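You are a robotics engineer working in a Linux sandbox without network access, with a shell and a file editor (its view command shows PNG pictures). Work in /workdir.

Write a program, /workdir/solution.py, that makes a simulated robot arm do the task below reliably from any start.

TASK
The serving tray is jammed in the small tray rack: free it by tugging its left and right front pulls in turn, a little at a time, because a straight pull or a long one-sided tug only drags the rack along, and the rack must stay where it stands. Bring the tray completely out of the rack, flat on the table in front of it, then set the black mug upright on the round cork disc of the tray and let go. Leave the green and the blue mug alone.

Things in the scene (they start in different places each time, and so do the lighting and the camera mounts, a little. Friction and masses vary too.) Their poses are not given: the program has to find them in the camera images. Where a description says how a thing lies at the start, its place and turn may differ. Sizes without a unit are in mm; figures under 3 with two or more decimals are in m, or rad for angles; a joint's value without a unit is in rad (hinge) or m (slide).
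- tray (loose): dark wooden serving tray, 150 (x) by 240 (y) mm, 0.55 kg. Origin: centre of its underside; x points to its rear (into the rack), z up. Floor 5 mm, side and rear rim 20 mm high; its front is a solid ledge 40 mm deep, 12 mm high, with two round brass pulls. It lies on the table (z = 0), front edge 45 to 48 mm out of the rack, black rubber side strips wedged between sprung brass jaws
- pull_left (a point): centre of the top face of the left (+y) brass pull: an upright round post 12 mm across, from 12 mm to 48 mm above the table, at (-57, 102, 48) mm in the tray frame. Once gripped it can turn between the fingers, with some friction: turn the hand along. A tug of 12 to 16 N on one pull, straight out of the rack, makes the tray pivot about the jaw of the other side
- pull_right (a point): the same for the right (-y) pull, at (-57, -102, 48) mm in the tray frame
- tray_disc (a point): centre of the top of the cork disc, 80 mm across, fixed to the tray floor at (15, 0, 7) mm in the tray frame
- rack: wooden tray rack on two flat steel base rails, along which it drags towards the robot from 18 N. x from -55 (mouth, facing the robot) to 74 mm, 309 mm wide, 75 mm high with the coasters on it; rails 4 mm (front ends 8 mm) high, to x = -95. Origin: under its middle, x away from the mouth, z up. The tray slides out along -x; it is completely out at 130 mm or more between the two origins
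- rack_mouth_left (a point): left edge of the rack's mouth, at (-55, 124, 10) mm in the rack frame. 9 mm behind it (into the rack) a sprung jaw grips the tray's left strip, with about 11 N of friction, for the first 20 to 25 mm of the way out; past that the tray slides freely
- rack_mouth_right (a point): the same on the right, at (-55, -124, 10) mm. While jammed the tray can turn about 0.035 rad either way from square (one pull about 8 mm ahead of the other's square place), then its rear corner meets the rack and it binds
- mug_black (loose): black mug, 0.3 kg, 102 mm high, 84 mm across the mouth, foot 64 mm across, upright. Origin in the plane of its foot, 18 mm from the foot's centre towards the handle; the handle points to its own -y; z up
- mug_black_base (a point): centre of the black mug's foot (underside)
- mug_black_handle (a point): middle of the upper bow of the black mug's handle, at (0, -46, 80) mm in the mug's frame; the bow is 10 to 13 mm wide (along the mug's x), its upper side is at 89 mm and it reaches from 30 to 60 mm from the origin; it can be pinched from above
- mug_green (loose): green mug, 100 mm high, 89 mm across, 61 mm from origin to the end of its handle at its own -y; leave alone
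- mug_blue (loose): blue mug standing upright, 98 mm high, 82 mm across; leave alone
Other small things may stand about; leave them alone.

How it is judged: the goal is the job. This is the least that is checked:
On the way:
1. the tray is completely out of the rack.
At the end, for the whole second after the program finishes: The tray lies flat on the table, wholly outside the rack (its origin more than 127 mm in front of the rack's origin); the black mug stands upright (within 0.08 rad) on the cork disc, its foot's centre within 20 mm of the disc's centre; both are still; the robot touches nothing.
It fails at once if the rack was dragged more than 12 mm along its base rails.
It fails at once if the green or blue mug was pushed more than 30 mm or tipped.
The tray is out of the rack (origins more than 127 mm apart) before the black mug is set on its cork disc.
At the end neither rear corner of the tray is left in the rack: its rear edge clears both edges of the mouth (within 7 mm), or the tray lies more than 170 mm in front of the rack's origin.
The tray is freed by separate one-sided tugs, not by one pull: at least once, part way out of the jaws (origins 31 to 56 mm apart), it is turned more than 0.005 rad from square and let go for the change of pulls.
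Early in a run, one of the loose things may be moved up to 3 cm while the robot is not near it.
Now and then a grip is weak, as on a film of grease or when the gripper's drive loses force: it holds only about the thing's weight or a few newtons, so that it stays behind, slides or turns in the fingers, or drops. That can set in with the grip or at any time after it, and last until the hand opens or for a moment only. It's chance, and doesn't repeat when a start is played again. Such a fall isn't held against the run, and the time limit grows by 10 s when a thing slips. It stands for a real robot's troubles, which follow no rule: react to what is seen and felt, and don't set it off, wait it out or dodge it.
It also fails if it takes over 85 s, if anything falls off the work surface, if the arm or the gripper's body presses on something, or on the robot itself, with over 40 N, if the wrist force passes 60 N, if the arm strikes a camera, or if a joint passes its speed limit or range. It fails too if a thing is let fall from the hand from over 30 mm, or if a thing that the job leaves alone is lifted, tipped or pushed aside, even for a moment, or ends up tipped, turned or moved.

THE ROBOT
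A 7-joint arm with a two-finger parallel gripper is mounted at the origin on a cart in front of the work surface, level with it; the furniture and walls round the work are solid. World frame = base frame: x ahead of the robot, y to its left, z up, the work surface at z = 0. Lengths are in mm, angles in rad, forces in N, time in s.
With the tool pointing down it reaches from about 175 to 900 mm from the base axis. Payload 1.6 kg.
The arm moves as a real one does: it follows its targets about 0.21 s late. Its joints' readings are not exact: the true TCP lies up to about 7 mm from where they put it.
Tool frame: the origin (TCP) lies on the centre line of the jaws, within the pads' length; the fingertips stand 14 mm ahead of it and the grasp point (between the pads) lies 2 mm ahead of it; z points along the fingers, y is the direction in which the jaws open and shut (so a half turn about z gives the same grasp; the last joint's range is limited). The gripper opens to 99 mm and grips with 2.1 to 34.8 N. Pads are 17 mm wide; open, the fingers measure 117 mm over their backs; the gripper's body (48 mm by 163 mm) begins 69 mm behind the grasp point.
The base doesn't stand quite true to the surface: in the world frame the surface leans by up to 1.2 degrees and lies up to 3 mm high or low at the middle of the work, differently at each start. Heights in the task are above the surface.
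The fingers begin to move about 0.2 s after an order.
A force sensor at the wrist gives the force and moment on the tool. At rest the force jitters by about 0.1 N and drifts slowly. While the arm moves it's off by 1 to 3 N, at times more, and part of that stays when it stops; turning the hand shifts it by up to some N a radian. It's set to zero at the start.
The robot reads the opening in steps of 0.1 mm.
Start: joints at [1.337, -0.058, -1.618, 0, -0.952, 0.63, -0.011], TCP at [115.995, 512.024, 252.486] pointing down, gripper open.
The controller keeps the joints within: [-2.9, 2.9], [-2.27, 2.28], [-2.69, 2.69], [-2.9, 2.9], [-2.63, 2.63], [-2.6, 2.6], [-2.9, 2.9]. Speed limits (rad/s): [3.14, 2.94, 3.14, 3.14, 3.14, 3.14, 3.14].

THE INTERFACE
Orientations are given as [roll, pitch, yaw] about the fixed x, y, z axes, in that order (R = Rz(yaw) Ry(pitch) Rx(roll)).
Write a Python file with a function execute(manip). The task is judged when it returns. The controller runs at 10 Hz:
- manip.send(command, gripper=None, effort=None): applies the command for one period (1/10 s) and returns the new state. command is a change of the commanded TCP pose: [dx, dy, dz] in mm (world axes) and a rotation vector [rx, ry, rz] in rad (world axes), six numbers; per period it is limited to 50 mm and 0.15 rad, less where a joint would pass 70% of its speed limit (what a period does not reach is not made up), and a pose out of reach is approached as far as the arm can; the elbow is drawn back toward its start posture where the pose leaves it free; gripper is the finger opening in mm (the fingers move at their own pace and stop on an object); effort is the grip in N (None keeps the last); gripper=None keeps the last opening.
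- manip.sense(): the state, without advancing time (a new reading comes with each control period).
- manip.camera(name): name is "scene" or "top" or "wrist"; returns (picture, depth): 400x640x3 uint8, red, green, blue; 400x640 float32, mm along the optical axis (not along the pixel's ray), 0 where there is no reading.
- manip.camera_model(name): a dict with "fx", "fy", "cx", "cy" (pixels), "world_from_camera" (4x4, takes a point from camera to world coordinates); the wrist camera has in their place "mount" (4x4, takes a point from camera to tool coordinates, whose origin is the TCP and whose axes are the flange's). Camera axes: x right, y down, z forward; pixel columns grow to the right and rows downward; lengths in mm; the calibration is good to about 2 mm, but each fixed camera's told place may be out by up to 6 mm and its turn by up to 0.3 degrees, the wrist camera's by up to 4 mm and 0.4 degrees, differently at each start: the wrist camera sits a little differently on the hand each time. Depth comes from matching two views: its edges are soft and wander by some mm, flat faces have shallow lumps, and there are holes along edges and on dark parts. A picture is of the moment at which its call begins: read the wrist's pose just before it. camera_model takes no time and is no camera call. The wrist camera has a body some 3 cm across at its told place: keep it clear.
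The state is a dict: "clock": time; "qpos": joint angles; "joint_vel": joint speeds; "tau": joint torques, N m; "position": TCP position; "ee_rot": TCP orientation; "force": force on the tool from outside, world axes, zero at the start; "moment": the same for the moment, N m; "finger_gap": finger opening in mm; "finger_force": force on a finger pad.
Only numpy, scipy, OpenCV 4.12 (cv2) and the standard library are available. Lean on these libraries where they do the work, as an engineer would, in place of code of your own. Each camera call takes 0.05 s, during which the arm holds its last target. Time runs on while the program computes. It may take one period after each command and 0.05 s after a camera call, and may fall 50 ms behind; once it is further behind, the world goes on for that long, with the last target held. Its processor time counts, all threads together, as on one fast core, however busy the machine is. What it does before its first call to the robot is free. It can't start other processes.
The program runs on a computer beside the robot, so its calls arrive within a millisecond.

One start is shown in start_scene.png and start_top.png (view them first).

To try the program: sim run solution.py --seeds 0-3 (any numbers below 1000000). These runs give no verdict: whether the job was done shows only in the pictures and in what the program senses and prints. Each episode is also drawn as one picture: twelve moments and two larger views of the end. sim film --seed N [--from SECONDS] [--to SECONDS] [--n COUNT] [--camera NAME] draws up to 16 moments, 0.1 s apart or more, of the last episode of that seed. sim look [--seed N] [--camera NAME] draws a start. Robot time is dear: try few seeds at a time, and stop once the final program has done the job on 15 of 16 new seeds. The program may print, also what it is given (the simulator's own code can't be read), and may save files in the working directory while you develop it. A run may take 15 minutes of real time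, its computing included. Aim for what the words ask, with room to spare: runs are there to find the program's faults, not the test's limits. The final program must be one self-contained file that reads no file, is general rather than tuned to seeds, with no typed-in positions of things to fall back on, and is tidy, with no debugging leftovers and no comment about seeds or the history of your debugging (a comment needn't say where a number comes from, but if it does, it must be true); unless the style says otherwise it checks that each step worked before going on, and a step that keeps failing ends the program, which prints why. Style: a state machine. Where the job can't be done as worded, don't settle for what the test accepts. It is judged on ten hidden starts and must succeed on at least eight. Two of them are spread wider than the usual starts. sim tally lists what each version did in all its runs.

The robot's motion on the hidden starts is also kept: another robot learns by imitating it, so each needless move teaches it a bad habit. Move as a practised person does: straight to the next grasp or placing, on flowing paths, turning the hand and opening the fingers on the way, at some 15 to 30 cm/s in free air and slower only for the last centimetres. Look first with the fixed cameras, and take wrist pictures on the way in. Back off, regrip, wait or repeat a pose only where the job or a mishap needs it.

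View /workdir/start_scene.png

View /workdir/start_top.png

```bash
cd /workdir; ls -la; sim --help; sim run --help; sim look --help; sim film --help; nproc; python3 -c "import matplotlib; print('mpl')"
```

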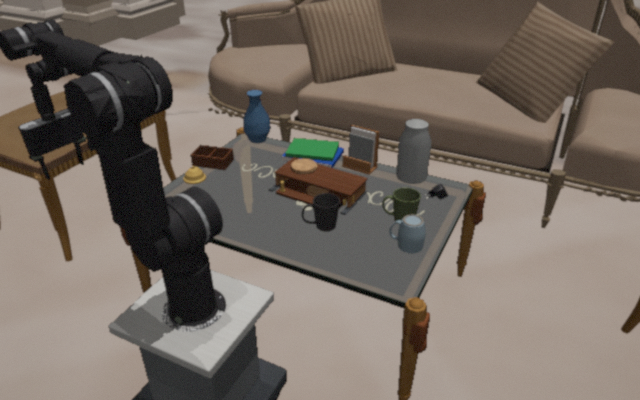

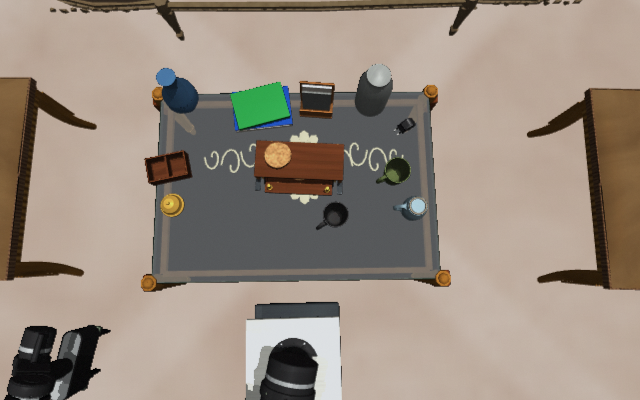

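```text
total 684
drwxr-xr-x  3 agent agent   4096 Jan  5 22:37 .
drwxr-xr-x 23 root  root    4096 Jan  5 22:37 ..
drwxr-xr-x  2 agent agent   4096 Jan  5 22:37 pics
-rw-r--r--  1 agent agent 389027 Jan  1  1970 start_scene.png
-rw-r--r--  1 agent agent 295224 Jan  1  1970 start_top.png
usage: sim [-h] {run,look,film,tally} ...

positional arguments:
  {run,look,film,tally}

options:
  -h, --help            show this help message and exit
usage: sim run [-h] [--seeds SEEDS] [--film] program

positional arguments:
  program

options:
  -h, --help     show this help message and exit
  --seeds SEEDS
  --film
usage: sim look [-h] [--seed SEED] [--camera CAMERA]

options:
  -h, --help       show this help message and exit
  --seed SEED
  --camera CAMERA
usage: sim film [-h] [--seed SEED] [--from START] [--to STOP] [--n N]
                [--camera CAMERA]

options:
  -h, --help       show this help message and exit
  --seed SEED
  --from START
  --to STOP
  --n N
  --camera CAMERA
4
Traceback (most recent call last):
  File "<string>", line 1, in <module>
    import matplotlib; print('mpl')
    ^^^^^^^^^^^^^^^^^
ModuleNotFoundError: No module named 'matplotlib'
```

```bash
cd /workdir; mkdir -p d; cat > dump.py <<'E'
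import numpy as np, pickle, time, os
def execute(m):
    o={'s':m.sense()}
    for n in ('scene','top','wrist'):
        o[n]=(m.camera(n),m.camera_model(n))
    o['top2']=m.camera('top')
    k=int(o['top'][0][0].astype(int).sum())
    pickle.dump(o,open(f'/workdir/d/s_{k}.pkl','wb'))
    print(k)
    np.set_printoptions(precision=3,suppress=True)
    print(o['s']); [print(o[n][1]) for n in ('scene','top','wrist')]
E
time sim run dump.py --seeds 0-7 > dump.log; head -60 dump.log; grep -v '^ *[\[{]' dump.log | head -60; ls d pics
```

```text
seed 0: ran (1.5 s)
  peaks (forces smoothed over 0.04 s; joint_speed as a share of its limit): {'wrist_N': 0.02, 'joint_speed': 0.0}
  printed:
    108416270
    {'clock': 0.0, 'qpos': array([ 1.337, -0.058, -1.618,  0.   , -0.952,  0.63 , -0.011]), 'joint_vel': array([-0.001, -0.   , -0.   ,  0.   , -0.   ,  0.001,  0.   ]), 'tau': array([ -0.01 , -20.888,  22.338,  -0.566,   1.474,   0.007,   0.006]), 'position': array([115.951, 511.936, 252.46 ]), 'ee_rot': array([ 3.142, -0.   , -1.794]), 'force': array([0., 0., 0.]), 'moment': array([-0.004, -0.002, -0.006]), 'finger_force': 0.0, 'finger_gap': 99.134}
    {'fx': 528.6846652870042, 'fy': 528.6846652870042, 'cx': 312.67480799386345, 'cy': 199.64453303579046, 'world_from_camera': array([[   0.443,   -0.491,    0.75 , -762.127],
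           [  -0.896,   -0.206,    0.394, -778.312],
           [  -0.038,   -0.846,   -0.531,  984.701],
           [   0.   ,    0.   ,    0.   ,    1.   ]])}
    {'fx': 393.02721395269583, 'fy': 393.02721395269583, 'cx': 319.3461834143407, 'cy': 202.30573037127604, 'world_from_camera': array([[   0.003,   -0.986,    0.169,  324.896],
           [  -1.   ,   -0.001,    0.009,  -85.487],
           [  -0.009,   -0.169,   -0.986, 1374.929],
           [   0.   ,    0.   ,    0.   ,    1.   ]])}
    {'fx': 426.86978380087504, 'fy': 426.86978380087504, 'cx': 318.98663359186844, 'cy': 200.7407798276758, 'mount': array([[   0.   ,    0.964,    0.266,  -70.579],
           [  -1.   ,    0.   ,    0.001,   21.39 ],
           [   0.   ,   -0.266,    0.964, -136.33 ],
           [   0.   ,    0.   ,    0.   ,    1.   ]])}
seed 1: ran (1.5 s)
  peaks (forces smoothed over 0.04 s; joint_speed as a share of its limit): {'wrist_N': 0.02, 'joint_speed': 0.0}
  printed:
    106605864
    {'clock': 0.0, 'qpos': array([ 1.337, -0.058, -1.618,  0.   , -0.952,  0.63 , -0.011]), 'joint_vel': array([-0.001, -0.   ,  0.001,  0.001,  0.   ,  0.001,  0.   ]), 'tau': array([ -0.341, -20.38 ,  22.393,  -0.609,   1.536,  -0.02 ,   0.006]), 'position': array([115.94 , 511.923, 252.449]), 'ee_rot': array([ 3.142, -0.   , -1.794]), 'force': array([0., 0., 0.]), 'moment': array([ 0.006, -0.013,  0.004]), 'finger_force': 0.0, 'finger_gap': 99.134}
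    {'fx': 528.6846652870042, 'fy': 528.6846652870042, 'cx': 312.67480799386345, 'cy': 199.64453303579046, 'world_from_camera': array([[   0.457,   -0.488,    0.744, -729.689],
           [  -0.889,   -0.24 ,    0.389, -747.83 ],
           [  -0.011,   -0.839,   -0.544, 1013.564],
           [   0.   ,    0.   ,    0.   ,    1.   ]])}
    {'fx': 393.02721395269583, 'fy': 393.02721395269583, 'cx': 319.3461834143407, 'cy': 202.30573037127604, 'world_from_camera': array([[  -0.019,   -0.991,    0.129,  346.87 ],
           [  -1.   ,    0.018,   -0.008,  -79.373],
           [   0.005,   -0.129,   -0.992, 1370.773],
           [   0.   ,    0.   ,    0.   ,    1.   ]])}
    {'fx': 426.86978380087504, 'fy': 426.86978380087504, 'cx': 318.98663359186844, 'cy': 200.7407798276758, 'mount': array([[   0.   ,    0.964,    0.266,  -70.579],
           [  -1.   ,    0.   ,    0.001,   21.389],
           [   0.   ,   -0.266,    0.964, -136.325],
           [   0.   ,    0.   ,    0.   ,    1.   ]])}
seed 2: ran (1.5 s)
  peaks (forces smoothed over 0.04 s; joint_speed as a share of its limit): {'wrist_N': 0.02, 'joint_speed': 0.0}
  printed:
    108179882
    {'clock': 0.0, 'qpos': array([ 1.337, -0.057, -1.618,  0.   , -0.952,  0.63 , -0.011]), 'joint_vel': array([ 0.001,  0.   ,  0.   , -0.001,  0.002,  0.001,  0.   ]), 'tau': array([  0.068, -19.503,  22.317,  -0.554,   1.46 ,   0.013,  -0.001]), 'position': array([115.939, 511.918, 252.257]), 'ee_rot': array([ 3.142, -0.001, -1.794]), 'force': array([0., 0., 0.]), 'moment': array([ 0.001,  0.007, -0.004]), 'finger_force': 0.0, 'finger_gap': 99.134}
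    {'fx': 528.6846652870042, 'fy': 528.6846652870042, 'cx': 312.67480799386345, 'cy': 199.64453303579046, 'world_from_camera': array([[   0.459,   -0.473,    0.752, -770.623],
           [  -0.888,   -0.235,    0.394, -781.353],
           [  -0.009,   -0.849,   -0.528,  983.064],
           [   0.   ,    0.   ,    0.   ,    1.   ]])}
    {'fx': 393.02721395269583, 'fy': 393.02721395269583, 'cx': 319.3461834143407, 'cy': 202.30573037127604, 'world_from_camera': array([[  -0.029,   -0.985,    0.169,  305.556],
           [  -0.999,    0.032,    0.016, -107.764],
           [  -0.022,   -0.168,   -0.986, 1394.915],
           [   0.   ,    0.   ,    0.   ,    1.   ]])}
    {'fx': 426.86978380087504, 'fy': 426.86978380087504, 'cx': 318.98663359186844, 'cy': 200.7407798276758, 'mount': array([[   0.   ,    0.964,    0.266,  -70.585],
           [  -1.   ,    0.   ,    0.001,   21.385],
           [   0.   ,   -0.266,    0.964, -136.321],
           [   0.   ,    0.   ,    0.   ,    1.   ]])}
seed 3: ran (1.5 s)
  peaks (forces smoothed over 0.04 s; joint_speed as a share of its limit): {'wrist_N': 0.02, 'joint_speed': 0.0}
  printed:
    105981884
    {'clock': 0.0, 'qpos': array([ 1.337, -0.058, -1.618,  0.   , -0.952,  0.63 , -0.011]), 'joint_vel': array([ 0.,  0.,  0., -0.,  0., -0.,  0.]), 'tau': array([  0.389, -20.857,  21.071,  -0.495,   1.474,   0.011,   0.007]), 'position': array([115.883, 511.641, 252.03 ]), 'ee_rot': array([ 3.142, -0.001, -1.794]), 'force': array([0., 0., 0.]), 'moment': array([-0.004, -0.005, -0.008]), 'finger_force': 0.0, 'finger_gap': 99.134}
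    {'fx': 528.6846652870042, 'fy': 528.6846652870042, 'cx': 312.67480799386345, 'cy': 199.64453303579046, 'world_from_camera': array([[   0.48 ,   -0.441,    0.758, -777.15 ],
           [  -0.877,   -0.268,    0.399, -761.612],
           [   0.028,   -0.856,   -0.516,  969.899],
           [   0.   ,    0.   ,    0.   ,    1.   ]])}
seed 0: ran (1.5 s)
  peaks (forces smoothed over 0.04 s; joint_speed as a share of its limit): {'wrist_N': 0.02, 'joint_speed': 0.0}
  printed:
    108416270
seed 1: ran (1.5 s)
  peaks (forces smoothed over 0.04 s; joint_speed as a share of its limit): {'wrist_N': 0.02, 'joint_speed': 0.0}
  printed:
    106605864
seed 2: ran (1.5 s)
  peaks (forces smoothed over 0.04 s; joint_speed as a share of its limit): {'wrist_N': 0.02, 'joint_speed': 0.0}
  printed:
    108179882
seed 3: ran (1.5 s)
  peaks (forces smoothed over 0.04 s; joint_speed as a share of its limit): {'wrist_N': 0.02, 'joint_speed': 0.0}
  printed:
    105981884
seed 4: ran (1.5 s)
  peaks (forces smoothed over 0.04 s; joint_speed as a share of its limit): {'wrist_N': 0.02, 'joint_speed': 0.0}
  printed:
    114188706
seed 5: ran (1.5 s)
  peaks (forces smoothed over 0.04 s; joint_speed as a share of its limit): {'wrist_N': 0.02, 'joint_speed': 0.0}
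  printed:
    106636292
seed 6: ran (1.5 s)
  peaks (forces smoothed over 0.04 s; joint_speed as a share of its limit): {'wrist_N': 0.01, 'joint_speed': 0.0}
  printed:
    95717980
seed 7: ran (1.5 s)
  peaks (forces smoothed over 0.04 s; joint_speed as a share of its limit): {'wrist_N': 0.02, 'joint_speed': 0.0}
  printed:
    97697831
8 run
d:
s_105981884.pkl
s_106605864.pkl
s_106636292.pkl
s_108179882.pkl
s_108416270.pkl
s_114188706.pkl
s_95717980.pkl
s_97697831.pkl

pics:

real	0m10.412s
user	0m0.020s
sys	0m0.004s
```

```bash
cd /workdir; cat > ren.py <<'E'
import re,os,sys
t=open('dump.log').read()
for s,k in re.findall(r'seed (\d+): ran.*?printed:\s+(\d+)',t,re.S):
    os.rename(f'd/s_{k}.pkl',f'd/start{s}.pkl')
E
python3 ren.py; sim run dump.py --seeds 8-23 > dump.log; python3 ren.py
cat > v.py <<'E'
import pickle,numpy as np,cv2
for g in range(2):
  ims=[]
  for s in range(12*g,12*g+12):
    o=pickle.load(open(f'd/start{s}.pkl','rb'))
    im=o['top'][0][0][40:320,110:510,::-1]
    im=cv2.resize(im,None,fx=1.5,fy=1.5,interpolation=cv2.INTER_CUBIC)
    cv2.putText(im,str(s),(5,25),0,1,(0,0,255),2)
    ims.append(im)
  cv2.imwrite(f'pics/a{g}.png',np.vstack([np.hstack(ims[i:i+3]) for i in (0,3,6,9)]))
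E
python3 v.py
```

View /workdir/pics/a0.png

View /workdir/pics/a1.png

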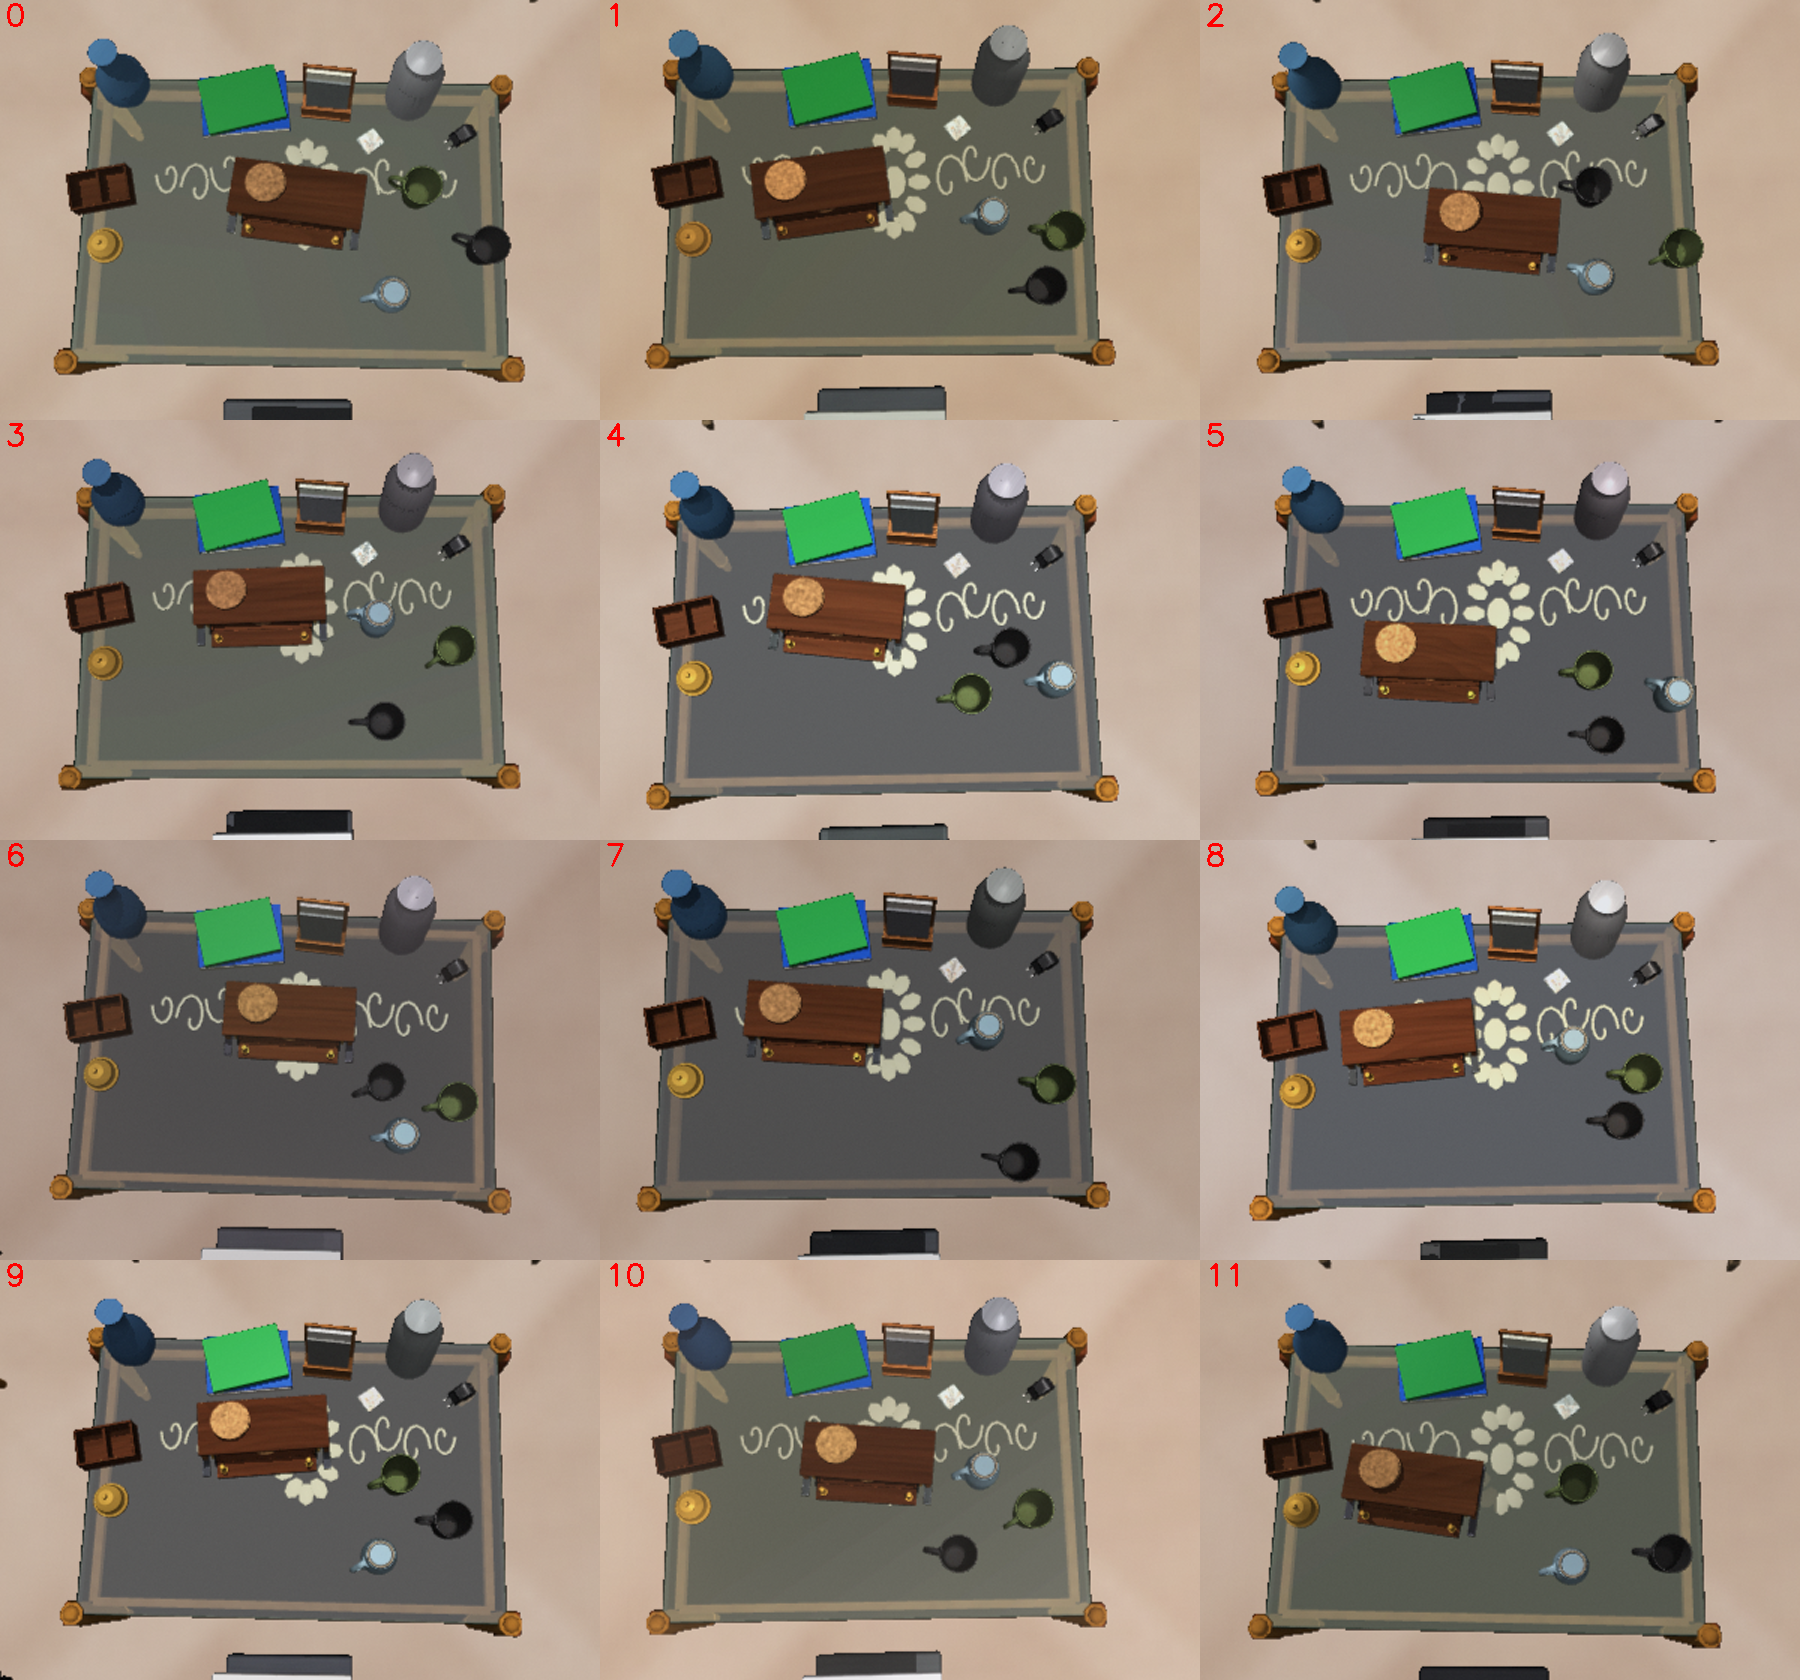

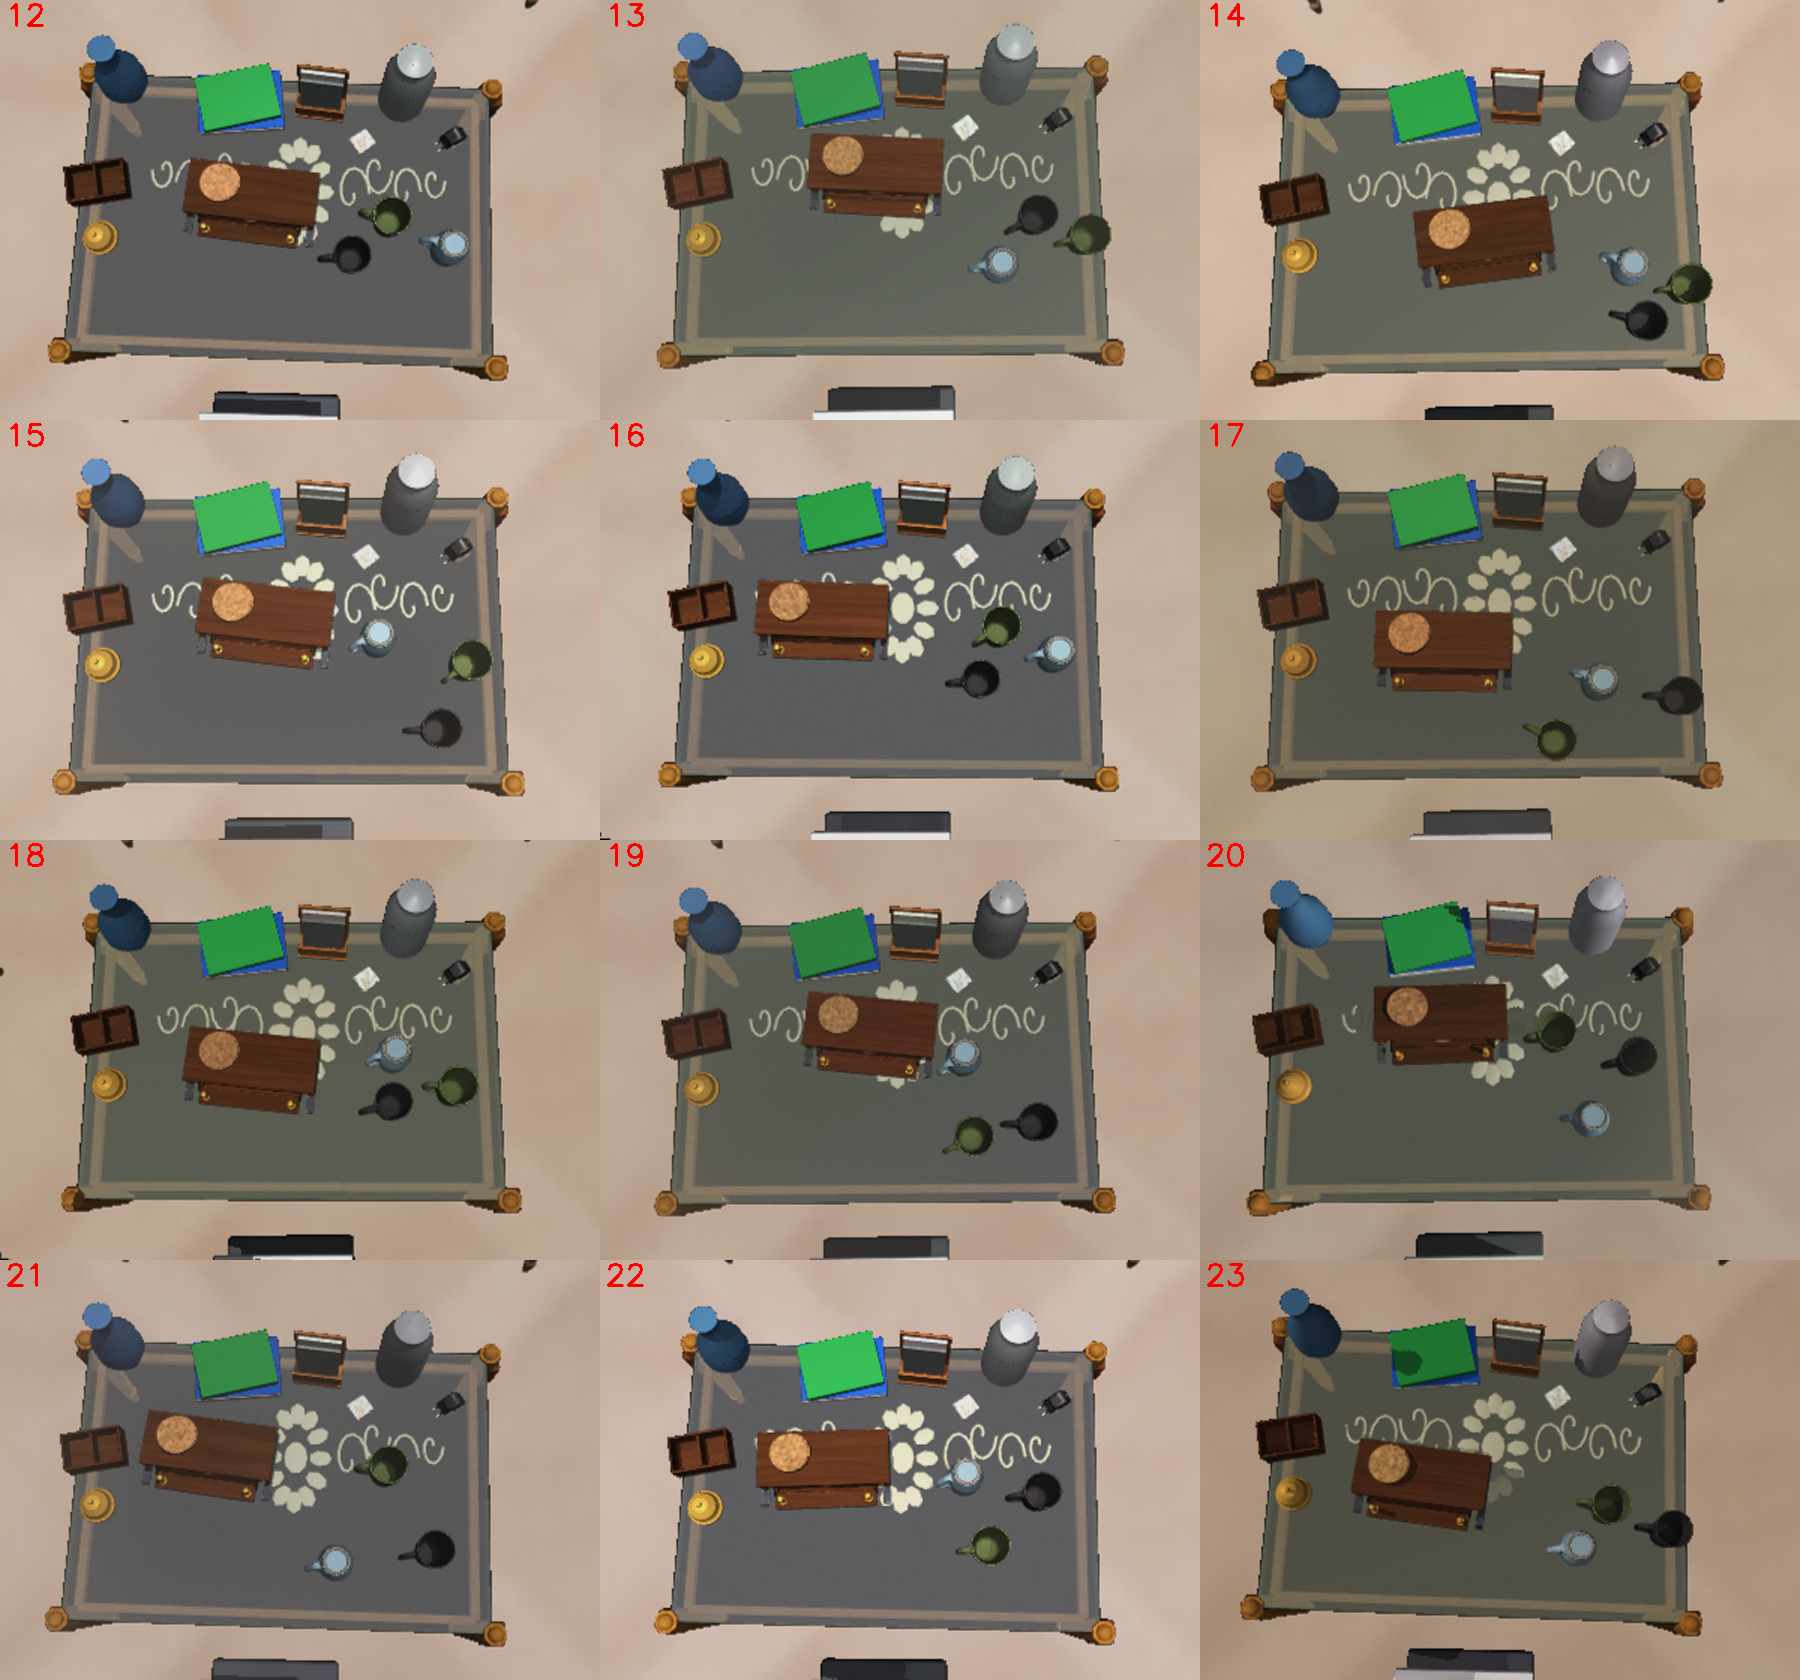

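```bash
cd /workdir; cat > v.py <<'E'
import pickle,numpy as np,cv2
def cloud(d,m,T):
    v,u=np.mgrid[:400,:640]
    P=np.stack([(u-m['cx'])/m['fx']*d,(v-m['cy'])/m['fy']*d,d],-1)
    return P@T[:3,:3].T+T[:3,3]
if __name__=='__main__':
  rows=[]
  for s in (0,19,23):
    o=pickle.load(open(f'd/start{s}.pkl','rb'))
    (im,d),m=o['top']
    P=cloud(d,m,m['world_from_camera'])
    h=cv2.applyColorMap(np.clip((P[...,2]+15)*1.9,0,255).astype(np.uint8),cv2.COLORMAP_TURBO); h[d==0]=0
    r=np.hstack([im[90:290,150:460,::-1],h[90:290,150:460]])
    rows.append(cv2.resize(r,None,fx=3,fy=3,interpolation=cv2.INTER_NEAREST))
    print(P[100,175],P[270,170],P[270,430],P[105,425],P[165,300])
  cv2.imwrite('pics/a.png',np.vstack(rows))
E
python3 v.py
```

View /workdir/pics/a.png

```text
[932.76549021 453.47039883  32.45118196] [322.86442698 440.300127     7.71616537] [ 325.19089563 -454.59987196   -2.48025921] [ 929.74414844 -464.52658026   -7.34635091] [ 324.89577789  -85.48663546 1374.92861366]
[902.68861484 408.44560032 127.76647674] [324.43343905 447.22630386  -6.31013205] [ 308.7211621  -468.2205236   -16.14168282] [ 924.99856585 -490.92766932  -11.24674177] [681.26876142 -18.80227967  52.10839307]
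[903.55453574 426.91157892  24.58993526] [290.11154132 424.15844552 -68.55562103] [ 309.27397751 -507.98725645   -3.72822832] [ 922.88782367 -501.19896548   12.08553694] [676.12234059 -36.91251049   8.53233183]
```

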